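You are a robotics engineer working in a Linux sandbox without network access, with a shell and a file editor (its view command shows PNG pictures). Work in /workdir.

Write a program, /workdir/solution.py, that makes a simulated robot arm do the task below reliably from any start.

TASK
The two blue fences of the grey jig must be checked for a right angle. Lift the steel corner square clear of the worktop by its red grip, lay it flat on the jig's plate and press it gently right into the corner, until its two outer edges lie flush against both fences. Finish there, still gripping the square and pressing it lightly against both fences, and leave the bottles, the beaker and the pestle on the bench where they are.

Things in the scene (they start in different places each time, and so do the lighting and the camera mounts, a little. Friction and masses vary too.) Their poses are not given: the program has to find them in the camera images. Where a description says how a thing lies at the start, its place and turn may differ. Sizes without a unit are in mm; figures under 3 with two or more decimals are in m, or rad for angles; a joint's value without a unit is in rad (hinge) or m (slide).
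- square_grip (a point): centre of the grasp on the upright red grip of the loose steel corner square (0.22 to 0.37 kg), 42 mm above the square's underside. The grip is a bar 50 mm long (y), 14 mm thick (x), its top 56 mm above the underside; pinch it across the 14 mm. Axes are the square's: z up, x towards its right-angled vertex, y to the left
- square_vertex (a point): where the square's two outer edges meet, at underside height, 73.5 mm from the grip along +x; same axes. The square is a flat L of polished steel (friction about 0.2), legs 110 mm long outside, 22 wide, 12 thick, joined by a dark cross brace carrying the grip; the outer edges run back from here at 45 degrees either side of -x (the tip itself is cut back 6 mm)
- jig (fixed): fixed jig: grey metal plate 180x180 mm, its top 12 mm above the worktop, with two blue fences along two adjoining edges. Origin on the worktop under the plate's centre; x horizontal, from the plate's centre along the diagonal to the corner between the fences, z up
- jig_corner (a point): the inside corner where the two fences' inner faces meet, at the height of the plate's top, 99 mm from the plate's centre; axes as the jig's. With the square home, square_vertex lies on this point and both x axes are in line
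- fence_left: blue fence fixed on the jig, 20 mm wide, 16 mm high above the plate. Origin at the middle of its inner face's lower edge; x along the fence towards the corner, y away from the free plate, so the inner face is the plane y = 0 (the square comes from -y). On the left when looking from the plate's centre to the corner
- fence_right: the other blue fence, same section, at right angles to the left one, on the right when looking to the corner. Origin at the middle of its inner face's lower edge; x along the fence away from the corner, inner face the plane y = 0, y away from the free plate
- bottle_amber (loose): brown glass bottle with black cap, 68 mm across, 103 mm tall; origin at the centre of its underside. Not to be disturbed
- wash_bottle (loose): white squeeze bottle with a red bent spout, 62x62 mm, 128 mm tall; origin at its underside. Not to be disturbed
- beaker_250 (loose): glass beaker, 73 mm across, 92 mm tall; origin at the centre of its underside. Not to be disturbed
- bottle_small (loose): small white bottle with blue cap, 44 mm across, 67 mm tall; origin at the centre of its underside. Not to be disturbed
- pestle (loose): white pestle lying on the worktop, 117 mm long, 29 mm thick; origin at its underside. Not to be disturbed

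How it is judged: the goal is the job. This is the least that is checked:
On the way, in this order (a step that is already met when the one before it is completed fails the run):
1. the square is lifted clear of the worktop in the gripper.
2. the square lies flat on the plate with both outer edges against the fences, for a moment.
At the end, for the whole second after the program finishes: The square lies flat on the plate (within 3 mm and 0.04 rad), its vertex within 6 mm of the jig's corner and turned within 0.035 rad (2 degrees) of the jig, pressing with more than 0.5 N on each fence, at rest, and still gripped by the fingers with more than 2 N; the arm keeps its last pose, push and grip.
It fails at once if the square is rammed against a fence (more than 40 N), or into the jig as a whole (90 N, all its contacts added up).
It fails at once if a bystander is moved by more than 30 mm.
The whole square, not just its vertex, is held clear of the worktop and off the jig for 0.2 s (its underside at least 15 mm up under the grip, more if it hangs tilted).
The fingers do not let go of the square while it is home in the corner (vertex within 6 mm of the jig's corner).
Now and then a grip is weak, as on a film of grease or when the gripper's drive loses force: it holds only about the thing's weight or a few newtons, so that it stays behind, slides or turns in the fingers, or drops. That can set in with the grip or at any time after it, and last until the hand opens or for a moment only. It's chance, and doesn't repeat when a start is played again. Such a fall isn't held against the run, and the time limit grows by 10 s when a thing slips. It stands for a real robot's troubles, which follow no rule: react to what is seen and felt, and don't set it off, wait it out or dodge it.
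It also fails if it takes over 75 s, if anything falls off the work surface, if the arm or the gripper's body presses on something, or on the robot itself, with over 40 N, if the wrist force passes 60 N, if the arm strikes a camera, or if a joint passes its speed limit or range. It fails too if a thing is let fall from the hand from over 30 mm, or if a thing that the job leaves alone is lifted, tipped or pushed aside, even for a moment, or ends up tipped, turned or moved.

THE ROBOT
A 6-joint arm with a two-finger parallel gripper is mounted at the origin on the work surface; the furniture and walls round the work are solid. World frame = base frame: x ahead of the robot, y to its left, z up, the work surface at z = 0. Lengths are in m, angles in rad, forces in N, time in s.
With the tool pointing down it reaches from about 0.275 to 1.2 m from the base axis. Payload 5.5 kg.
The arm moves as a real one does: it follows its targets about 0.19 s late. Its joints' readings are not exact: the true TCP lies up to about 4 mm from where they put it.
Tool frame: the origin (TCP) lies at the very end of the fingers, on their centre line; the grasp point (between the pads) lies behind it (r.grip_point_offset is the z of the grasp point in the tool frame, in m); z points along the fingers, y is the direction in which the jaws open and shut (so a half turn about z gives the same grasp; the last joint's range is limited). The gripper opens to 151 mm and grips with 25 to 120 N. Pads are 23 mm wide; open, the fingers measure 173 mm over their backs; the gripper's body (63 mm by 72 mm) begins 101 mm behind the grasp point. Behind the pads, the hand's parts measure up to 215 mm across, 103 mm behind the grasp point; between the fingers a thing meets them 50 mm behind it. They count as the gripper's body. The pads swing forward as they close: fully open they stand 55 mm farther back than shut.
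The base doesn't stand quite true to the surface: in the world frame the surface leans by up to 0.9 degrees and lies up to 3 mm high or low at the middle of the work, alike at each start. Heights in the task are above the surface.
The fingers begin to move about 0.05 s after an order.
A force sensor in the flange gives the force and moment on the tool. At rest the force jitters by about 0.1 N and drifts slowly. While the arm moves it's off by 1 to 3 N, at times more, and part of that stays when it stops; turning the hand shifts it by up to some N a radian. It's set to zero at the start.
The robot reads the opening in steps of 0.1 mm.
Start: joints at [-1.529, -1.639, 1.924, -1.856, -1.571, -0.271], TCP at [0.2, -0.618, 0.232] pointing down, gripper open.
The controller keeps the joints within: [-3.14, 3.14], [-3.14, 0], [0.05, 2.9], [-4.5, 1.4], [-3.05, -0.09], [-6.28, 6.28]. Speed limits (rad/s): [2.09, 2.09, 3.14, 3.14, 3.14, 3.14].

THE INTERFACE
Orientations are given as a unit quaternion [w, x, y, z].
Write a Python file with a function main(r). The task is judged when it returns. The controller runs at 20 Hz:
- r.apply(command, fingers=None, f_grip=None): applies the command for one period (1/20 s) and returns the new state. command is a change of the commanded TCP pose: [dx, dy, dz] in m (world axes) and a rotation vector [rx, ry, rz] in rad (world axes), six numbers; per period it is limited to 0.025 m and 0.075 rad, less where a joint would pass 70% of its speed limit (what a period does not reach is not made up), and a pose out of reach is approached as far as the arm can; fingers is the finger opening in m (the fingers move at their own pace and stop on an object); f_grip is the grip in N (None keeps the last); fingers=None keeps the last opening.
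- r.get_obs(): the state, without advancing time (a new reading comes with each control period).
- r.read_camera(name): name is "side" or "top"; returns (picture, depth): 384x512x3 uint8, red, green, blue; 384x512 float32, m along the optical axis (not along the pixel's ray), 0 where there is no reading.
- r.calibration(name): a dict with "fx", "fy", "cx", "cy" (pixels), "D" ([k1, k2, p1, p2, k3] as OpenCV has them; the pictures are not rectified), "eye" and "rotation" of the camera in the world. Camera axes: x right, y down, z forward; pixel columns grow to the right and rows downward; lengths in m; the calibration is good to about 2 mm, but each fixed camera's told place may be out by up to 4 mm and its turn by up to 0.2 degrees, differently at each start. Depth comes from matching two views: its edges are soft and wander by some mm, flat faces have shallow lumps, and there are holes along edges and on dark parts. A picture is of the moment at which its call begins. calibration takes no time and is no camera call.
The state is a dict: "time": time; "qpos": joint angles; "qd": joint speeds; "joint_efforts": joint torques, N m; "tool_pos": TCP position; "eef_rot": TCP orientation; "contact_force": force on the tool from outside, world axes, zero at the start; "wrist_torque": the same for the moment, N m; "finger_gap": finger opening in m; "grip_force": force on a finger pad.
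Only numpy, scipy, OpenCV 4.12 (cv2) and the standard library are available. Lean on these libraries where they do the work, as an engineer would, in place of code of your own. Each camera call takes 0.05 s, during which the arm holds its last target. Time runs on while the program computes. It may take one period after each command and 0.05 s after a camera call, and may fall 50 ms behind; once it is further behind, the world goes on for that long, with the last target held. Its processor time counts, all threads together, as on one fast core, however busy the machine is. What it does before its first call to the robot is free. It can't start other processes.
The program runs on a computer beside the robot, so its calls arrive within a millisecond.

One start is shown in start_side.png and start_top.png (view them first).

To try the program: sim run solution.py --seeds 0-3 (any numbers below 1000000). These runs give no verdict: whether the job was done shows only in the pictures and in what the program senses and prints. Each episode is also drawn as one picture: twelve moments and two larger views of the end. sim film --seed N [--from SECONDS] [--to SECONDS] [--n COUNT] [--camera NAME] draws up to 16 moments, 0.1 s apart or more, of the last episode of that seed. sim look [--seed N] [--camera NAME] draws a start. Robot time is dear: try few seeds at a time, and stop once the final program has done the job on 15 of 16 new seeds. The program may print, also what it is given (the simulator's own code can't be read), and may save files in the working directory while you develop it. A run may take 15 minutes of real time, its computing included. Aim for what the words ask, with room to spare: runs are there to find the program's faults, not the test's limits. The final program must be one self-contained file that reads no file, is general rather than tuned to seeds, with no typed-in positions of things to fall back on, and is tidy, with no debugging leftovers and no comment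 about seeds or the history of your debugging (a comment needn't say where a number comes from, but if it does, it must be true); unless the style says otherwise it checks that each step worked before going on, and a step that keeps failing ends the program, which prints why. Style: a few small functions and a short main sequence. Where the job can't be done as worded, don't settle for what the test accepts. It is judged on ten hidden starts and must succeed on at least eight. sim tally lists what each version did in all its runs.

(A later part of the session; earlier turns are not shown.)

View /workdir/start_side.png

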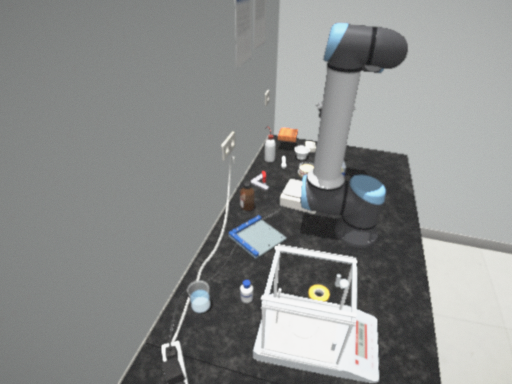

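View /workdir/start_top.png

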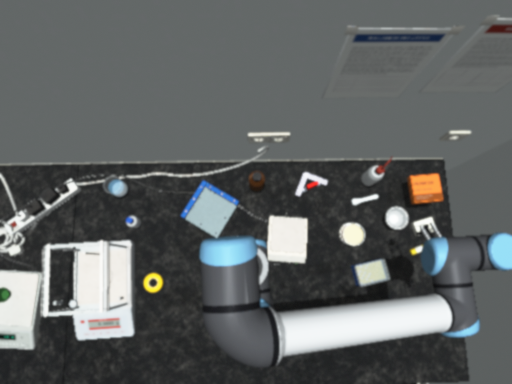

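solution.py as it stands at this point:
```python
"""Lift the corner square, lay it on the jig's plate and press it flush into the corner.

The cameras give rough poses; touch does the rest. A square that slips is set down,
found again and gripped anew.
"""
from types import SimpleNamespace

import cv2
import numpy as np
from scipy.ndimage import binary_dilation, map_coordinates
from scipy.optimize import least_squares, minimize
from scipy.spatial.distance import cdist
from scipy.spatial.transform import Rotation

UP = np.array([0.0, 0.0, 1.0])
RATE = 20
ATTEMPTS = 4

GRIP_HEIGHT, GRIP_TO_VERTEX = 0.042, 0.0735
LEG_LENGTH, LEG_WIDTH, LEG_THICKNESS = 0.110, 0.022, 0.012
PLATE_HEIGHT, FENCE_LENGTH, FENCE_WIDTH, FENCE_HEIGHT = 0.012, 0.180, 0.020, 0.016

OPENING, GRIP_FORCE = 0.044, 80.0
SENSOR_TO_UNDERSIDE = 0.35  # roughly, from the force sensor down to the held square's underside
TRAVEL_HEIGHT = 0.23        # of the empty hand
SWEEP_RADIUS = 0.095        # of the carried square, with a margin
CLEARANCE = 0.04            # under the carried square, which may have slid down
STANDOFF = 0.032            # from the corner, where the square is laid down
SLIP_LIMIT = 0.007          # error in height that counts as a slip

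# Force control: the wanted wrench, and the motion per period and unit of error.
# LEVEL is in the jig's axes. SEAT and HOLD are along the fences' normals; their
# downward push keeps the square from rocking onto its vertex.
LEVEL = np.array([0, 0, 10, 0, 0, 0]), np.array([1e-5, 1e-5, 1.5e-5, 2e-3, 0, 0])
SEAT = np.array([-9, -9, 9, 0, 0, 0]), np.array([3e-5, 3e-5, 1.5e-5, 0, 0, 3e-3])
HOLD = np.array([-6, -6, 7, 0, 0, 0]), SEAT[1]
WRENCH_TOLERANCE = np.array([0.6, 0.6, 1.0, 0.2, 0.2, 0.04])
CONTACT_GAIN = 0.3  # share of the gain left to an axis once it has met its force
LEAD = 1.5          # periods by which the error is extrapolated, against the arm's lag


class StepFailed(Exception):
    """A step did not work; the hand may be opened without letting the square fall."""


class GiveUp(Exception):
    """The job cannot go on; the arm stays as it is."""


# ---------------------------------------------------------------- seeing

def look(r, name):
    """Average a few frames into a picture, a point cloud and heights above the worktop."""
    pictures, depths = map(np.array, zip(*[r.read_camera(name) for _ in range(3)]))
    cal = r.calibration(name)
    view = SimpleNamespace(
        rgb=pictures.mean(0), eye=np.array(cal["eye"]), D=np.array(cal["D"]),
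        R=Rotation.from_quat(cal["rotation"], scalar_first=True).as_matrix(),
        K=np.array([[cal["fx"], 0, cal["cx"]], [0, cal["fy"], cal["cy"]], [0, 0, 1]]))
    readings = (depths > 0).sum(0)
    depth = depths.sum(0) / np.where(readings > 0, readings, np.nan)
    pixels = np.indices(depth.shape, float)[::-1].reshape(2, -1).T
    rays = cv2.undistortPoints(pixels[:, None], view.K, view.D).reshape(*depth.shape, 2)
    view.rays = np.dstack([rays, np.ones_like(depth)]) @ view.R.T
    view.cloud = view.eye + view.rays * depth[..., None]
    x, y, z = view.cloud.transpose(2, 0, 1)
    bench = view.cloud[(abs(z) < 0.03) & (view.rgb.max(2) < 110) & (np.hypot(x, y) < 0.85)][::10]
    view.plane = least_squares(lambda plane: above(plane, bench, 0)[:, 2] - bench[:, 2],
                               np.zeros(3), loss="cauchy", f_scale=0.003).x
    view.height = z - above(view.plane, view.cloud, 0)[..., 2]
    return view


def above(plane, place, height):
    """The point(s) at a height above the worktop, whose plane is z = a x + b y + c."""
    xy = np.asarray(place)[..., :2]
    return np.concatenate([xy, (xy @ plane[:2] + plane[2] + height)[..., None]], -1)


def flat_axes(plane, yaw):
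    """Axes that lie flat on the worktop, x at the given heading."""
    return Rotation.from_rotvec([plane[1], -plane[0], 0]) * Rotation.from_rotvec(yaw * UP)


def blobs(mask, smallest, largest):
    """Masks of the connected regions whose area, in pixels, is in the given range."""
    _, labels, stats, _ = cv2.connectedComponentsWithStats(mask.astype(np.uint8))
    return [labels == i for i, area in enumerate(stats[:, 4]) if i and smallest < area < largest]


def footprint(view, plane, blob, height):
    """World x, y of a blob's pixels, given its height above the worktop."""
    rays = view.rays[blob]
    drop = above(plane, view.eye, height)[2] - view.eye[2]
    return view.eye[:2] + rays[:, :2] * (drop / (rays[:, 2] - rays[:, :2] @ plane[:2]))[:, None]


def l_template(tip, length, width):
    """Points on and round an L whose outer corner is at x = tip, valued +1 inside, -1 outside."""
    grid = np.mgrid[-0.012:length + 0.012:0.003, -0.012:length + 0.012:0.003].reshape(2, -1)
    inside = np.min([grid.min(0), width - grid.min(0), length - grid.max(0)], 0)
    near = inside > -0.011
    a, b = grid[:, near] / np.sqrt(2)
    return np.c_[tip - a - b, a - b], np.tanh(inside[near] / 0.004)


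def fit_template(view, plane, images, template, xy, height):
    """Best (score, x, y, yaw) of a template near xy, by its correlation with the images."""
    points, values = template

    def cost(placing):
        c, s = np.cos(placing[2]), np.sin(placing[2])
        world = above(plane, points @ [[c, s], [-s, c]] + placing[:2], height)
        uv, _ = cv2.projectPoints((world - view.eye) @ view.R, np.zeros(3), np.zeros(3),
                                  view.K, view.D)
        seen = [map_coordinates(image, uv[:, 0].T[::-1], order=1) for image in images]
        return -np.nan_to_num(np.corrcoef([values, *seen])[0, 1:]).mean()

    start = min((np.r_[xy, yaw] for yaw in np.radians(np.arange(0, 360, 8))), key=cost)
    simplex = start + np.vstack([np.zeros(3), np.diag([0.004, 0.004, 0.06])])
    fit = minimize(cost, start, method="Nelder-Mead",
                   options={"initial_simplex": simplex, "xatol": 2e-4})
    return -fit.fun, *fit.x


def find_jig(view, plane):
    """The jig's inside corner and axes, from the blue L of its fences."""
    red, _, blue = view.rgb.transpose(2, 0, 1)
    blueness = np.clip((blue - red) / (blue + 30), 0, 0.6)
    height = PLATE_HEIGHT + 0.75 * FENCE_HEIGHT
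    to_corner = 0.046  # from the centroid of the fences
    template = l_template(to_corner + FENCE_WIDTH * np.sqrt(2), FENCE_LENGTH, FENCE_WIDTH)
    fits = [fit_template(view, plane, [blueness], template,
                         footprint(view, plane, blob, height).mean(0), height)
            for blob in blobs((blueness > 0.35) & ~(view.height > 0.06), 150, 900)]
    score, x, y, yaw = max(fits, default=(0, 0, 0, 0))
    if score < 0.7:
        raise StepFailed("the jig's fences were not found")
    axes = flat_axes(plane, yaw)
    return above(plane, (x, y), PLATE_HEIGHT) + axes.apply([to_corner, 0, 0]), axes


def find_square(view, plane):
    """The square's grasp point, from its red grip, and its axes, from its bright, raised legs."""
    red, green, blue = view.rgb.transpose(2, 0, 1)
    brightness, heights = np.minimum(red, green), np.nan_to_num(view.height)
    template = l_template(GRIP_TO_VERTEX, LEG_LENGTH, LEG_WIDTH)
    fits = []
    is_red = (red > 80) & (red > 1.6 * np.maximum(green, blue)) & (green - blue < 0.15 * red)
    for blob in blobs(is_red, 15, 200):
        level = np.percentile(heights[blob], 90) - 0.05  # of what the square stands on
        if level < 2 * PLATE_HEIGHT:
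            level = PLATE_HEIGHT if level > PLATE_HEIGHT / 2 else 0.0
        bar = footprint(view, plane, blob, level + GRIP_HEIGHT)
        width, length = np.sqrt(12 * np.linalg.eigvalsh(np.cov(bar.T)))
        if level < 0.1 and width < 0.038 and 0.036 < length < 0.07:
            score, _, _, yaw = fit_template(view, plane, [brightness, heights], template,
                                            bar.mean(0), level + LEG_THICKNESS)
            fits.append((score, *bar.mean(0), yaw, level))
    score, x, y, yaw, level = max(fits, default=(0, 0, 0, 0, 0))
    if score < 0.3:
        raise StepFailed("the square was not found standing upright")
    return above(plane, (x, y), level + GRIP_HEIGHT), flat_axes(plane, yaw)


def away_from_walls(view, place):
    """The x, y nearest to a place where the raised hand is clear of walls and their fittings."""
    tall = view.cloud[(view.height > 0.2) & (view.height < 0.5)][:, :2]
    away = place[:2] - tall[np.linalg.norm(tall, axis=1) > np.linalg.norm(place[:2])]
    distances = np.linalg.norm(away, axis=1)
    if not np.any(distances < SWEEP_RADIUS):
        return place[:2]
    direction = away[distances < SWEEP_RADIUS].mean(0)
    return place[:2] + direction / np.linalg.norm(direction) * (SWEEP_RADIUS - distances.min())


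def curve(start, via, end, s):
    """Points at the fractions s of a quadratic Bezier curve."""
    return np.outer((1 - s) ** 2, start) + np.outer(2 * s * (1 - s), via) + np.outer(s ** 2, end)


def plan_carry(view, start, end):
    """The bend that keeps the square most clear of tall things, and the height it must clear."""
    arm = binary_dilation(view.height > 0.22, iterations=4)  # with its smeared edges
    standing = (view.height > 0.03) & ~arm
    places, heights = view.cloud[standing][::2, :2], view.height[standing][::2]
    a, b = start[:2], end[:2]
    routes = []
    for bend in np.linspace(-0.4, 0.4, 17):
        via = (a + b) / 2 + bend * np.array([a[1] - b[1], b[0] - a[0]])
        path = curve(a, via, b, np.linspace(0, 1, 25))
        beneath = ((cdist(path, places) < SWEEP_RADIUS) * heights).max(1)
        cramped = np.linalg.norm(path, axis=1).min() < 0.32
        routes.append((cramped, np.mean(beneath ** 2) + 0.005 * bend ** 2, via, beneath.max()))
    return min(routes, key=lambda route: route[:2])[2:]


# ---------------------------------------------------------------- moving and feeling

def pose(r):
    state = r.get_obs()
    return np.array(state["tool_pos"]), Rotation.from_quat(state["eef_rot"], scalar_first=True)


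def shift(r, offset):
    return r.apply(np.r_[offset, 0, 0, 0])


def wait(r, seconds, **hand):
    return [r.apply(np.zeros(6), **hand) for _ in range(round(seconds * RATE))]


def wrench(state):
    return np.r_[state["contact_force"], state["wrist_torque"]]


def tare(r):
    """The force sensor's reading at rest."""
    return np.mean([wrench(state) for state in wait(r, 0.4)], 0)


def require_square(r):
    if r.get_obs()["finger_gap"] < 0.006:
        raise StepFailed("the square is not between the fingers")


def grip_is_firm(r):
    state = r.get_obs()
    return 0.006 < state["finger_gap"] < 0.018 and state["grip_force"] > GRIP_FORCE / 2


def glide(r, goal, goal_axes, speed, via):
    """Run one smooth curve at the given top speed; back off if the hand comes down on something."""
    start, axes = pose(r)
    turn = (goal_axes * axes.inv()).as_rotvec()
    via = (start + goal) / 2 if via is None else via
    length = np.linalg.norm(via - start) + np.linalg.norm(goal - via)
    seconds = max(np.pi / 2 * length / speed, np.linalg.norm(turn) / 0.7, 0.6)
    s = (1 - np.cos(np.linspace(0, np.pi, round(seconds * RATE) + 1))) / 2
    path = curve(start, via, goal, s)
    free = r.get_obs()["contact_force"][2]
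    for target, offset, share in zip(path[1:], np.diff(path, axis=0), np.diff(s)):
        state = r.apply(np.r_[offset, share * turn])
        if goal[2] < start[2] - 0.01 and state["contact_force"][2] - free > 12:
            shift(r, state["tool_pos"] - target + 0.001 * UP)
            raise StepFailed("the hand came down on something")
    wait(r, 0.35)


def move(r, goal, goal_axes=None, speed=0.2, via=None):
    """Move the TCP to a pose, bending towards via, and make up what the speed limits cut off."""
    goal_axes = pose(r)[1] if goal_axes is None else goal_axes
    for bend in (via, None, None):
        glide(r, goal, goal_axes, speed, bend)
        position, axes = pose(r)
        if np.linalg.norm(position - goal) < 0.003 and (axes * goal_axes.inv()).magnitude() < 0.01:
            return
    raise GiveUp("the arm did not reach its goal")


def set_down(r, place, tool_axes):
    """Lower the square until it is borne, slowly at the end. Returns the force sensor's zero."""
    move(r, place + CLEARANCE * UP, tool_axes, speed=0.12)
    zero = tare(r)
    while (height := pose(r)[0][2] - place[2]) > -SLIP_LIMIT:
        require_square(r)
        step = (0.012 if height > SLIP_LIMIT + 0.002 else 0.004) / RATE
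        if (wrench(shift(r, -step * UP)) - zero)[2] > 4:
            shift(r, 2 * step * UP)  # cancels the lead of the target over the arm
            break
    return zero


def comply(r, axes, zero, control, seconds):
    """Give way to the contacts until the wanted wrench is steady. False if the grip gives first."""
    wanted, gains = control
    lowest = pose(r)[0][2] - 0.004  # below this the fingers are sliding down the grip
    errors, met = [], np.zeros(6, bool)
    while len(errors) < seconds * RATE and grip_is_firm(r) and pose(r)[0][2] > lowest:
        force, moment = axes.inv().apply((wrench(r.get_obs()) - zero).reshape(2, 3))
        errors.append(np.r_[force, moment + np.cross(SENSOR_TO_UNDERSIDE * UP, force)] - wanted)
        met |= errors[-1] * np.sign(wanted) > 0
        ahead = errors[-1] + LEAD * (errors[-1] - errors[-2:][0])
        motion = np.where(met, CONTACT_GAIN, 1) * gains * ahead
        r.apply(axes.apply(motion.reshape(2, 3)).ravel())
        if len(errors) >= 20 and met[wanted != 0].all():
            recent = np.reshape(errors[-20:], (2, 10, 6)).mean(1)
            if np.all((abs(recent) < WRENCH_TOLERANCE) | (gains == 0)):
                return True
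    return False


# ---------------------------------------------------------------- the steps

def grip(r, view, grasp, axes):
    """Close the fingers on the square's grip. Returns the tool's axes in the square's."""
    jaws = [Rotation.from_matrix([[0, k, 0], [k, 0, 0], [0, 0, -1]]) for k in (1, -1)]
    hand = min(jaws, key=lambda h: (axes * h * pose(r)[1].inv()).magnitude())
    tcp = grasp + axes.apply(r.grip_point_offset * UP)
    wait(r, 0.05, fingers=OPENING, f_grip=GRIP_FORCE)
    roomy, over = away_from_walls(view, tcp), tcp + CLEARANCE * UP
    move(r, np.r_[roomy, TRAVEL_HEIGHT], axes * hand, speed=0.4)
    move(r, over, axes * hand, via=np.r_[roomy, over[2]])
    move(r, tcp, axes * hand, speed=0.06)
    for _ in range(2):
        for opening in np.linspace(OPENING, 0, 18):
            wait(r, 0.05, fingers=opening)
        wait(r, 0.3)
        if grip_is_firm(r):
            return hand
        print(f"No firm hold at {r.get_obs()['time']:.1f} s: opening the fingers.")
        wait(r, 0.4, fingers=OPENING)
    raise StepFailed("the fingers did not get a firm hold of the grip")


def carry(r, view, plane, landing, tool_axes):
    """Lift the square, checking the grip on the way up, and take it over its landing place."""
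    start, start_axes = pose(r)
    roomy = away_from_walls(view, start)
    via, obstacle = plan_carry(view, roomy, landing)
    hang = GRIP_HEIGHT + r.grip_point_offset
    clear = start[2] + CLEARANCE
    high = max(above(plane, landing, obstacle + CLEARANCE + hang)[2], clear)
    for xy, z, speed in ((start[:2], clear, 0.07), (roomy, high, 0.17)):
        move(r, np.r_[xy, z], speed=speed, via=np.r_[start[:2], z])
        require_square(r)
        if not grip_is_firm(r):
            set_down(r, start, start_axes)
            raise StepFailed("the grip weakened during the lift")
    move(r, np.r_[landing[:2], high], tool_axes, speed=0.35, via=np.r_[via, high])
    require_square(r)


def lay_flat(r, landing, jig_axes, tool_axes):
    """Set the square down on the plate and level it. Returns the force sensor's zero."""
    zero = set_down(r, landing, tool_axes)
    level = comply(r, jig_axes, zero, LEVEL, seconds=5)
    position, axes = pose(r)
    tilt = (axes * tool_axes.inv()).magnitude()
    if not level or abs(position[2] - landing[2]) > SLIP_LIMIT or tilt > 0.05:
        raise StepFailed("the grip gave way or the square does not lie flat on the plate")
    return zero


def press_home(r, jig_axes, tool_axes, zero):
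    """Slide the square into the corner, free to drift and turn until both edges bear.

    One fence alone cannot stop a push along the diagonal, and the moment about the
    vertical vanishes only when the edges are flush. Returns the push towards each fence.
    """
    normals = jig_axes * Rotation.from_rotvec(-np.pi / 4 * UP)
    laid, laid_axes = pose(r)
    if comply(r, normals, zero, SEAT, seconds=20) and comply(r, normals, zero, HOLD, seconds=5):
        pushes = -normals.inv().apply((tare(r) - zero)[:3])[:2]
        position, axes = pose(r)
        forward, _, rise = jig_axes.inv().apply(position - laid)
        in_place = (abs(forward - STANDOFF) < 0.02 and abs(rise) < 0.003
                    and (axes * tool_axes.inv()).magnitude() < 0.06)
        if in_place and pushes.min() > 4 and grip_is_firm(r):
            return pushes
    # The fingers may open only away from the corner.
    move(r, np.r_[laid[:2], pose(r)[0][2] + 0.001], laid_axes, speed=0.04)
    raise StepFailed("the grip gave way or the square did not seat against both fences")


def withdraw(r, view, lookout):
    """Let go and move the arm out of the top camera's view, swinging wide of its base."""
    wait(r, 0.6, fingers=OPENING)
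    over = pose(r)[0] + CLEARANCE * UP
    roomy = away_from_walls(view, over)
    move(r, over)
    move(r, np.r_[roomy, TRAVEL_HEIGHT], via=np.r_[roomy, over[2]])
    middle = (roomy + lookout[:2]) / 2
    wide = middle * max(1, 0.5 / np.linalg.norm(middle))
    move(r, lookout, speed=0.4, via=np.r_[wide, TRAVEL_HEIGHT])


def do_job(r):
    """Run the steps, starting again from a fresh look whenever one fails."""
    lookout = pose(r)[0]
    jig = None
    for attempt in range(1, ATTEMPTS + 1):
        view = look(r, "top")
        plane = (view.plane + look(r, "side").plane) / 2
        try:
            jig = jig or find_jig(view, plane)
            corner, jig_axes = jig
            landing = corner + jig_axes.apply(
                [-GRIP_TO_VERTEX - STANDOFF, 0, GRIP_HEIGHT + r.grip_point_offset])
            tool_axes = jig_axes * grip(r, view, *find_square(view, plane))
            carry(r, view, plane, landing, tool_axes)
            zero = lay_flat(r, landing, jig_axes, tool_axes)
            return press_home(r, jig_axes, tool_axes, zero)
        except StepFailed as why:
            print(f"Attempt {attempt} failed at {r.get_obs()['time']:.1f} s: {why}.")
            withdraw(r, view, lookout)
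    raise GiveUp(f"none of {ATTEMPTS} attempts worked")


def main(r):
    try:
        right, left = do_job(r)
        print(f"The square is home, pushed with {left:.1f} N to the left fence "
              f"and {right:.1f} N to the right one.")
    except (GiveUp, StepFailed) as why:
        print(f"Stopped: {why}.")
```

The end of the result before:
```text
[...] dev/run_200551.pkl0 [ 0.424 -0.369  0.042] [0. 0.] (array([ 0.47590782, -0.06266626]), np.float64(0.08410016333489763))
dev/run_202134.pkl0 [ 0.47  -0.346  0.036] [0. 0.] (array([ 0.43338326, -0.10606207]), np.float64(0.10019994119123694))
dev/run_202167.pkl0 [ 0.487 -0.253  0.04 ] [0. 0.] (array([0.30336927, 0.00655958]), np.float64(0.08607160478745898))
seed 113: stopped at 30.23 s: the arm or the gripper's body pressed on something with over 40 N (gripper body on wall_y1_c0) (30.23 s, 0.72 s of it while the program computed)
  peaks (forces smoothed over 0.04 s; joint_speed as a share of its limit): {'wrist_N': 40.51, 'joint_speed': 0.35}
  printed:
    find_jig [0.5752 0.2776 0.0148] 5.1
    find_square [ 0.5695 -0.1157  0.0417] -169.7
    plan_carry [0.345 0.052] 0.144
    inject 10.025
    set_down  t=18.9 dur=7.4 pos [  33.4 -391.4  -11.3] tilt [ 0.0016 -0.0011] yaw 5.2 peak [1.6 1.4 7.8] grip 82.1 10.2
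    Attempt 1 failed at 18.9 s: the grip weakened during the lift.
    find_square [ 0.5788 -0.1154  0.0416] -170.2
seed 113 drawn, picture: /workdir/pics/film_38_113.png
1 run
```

```bash
cd /workdir; python3 - <<'E'
s=open('solution.py').read()
def rep(a,b):
    global s
    assert s.count(a)==1,a; s=s.replace(a,b)
rep('''def require_square(r):
    if r.get_obs()["finger_gap"] < 0.006:
''','''def has_square(r):
    return 0.006 < r.get_obs()["finger_gap"] < 0.018


def require_square(r):
    if r.get_obs()["finger_gap"] <= 0.006:
''')
rep('''    state = r.get_obs()
    return 0.006 < state["finger_gap"] < 0.018 and state["grip_force"] > GRIP_FORCE / 2
''','''    return has_square(r) and r.get_obs()["grip_force"] > GRIP_FORCE / 2
''')
rep('''def grip(r, view, grasp, axes):
    """Close the fingers on the square's grip. Returns the tool's axes in the square's."""
''','''def grip(r, view, plane, left_at):
    """Find the square and close the fingers on its grip. Returns the tool's axes in the square's.

    If the hand has just set the square down, at left_at, that places it across the jaws
    better than the camera does.
    """
    grasp, axes = find_square(view, plane)
    if left_at is not None and np.linalg.norm((left_at - grasp)[:2]) < 0.02:
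        across = axes.apply([1, 0, 0])
        grasp += across * (across @ (left_at - grasp))
''')
rep("grip(r, view, *find_square(view, plane))","grip(r, view, plane, left_at)")
rep("    jig = None\n","    jig = left_at = None\n")
rep('''            withdraw(r, view, lookout)
''','''            left_at = pose(r)[0] if has_square(r) else None
            withdraw(r, view, lookout)
''')
open('solution.py','w').write(s)
E
awk 'length>100' solution.py; cat solution.py dev/wrap.py dev/injD.py > dev/tD.py; sim run dev/tD.py --seeds 113
```

```text
seed 113: ran (62.93 s, 0.47 s of it while the program computed)
  peaks (forces smoothed over 0.04 s; joint_speed as a share of its limit): {'wrist_N': 23.95, 'joint_speed': 0.35}
  printed:
    find_jig [0.5752 0.2776 0.0148] 5.1
    find_square [ 0.5695 -0.1157  0.0417] -169.7
    No firm hold at 8.0 s: opening the fingers.
    plan_carry [0.345 0.052] 0.144
    inject 11.4083
    set_down  t=20.3 dur=7.4 pos [  33.4 -391.4  -11.3] tilt [ 0.0016 -0.0011] yaw 5.19 peak [1.8 1.1 8.2] grip 82.1 10.3
    Attempt 1 failed at 20.3 s: the grip weakened during the lift.
    find_square [ 0.5787 -0.1154  0.0417] -169.8
    plan_carry [0.345 0.051] 0.145
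    set_down  t=49.4 dur=7.0 pos [-31.6   0.1   1. ] tilt [0.0008 0.0001] yaw 0.03 peak [1.5 1.1 9.6] grip 82.3 10.2
    comply True t=51.2 dur=1.8 pos [-31.4   0.2   0.9] tilt [0.0015 0.0047] yaw 0.03 peak [ 1.5  0.7 10.4] grip 82.2 10.2
    comply True t=59.5 dur=8.3 pos [-6.5 -5.4  1.1] tilt [-0.0017  0.005 ] yaw 0.19 peak [14.3  4.5 22.9] grip 82.5 10.2
    comply True t=61.2 dur=1.7 pos [-6.6 -5.4  1.1] tilt [-0.0013  0.005 ] yaw 0.19 peak [12.4  0.6  9.5] grip 81.9 10.2
    The square is home, pushed with 6.3 N to the left fence and 6.2 N to the right one.
    log 209323
seed 113 drawn, picture: /workdir/pics/film_39_113.png
1 run
```

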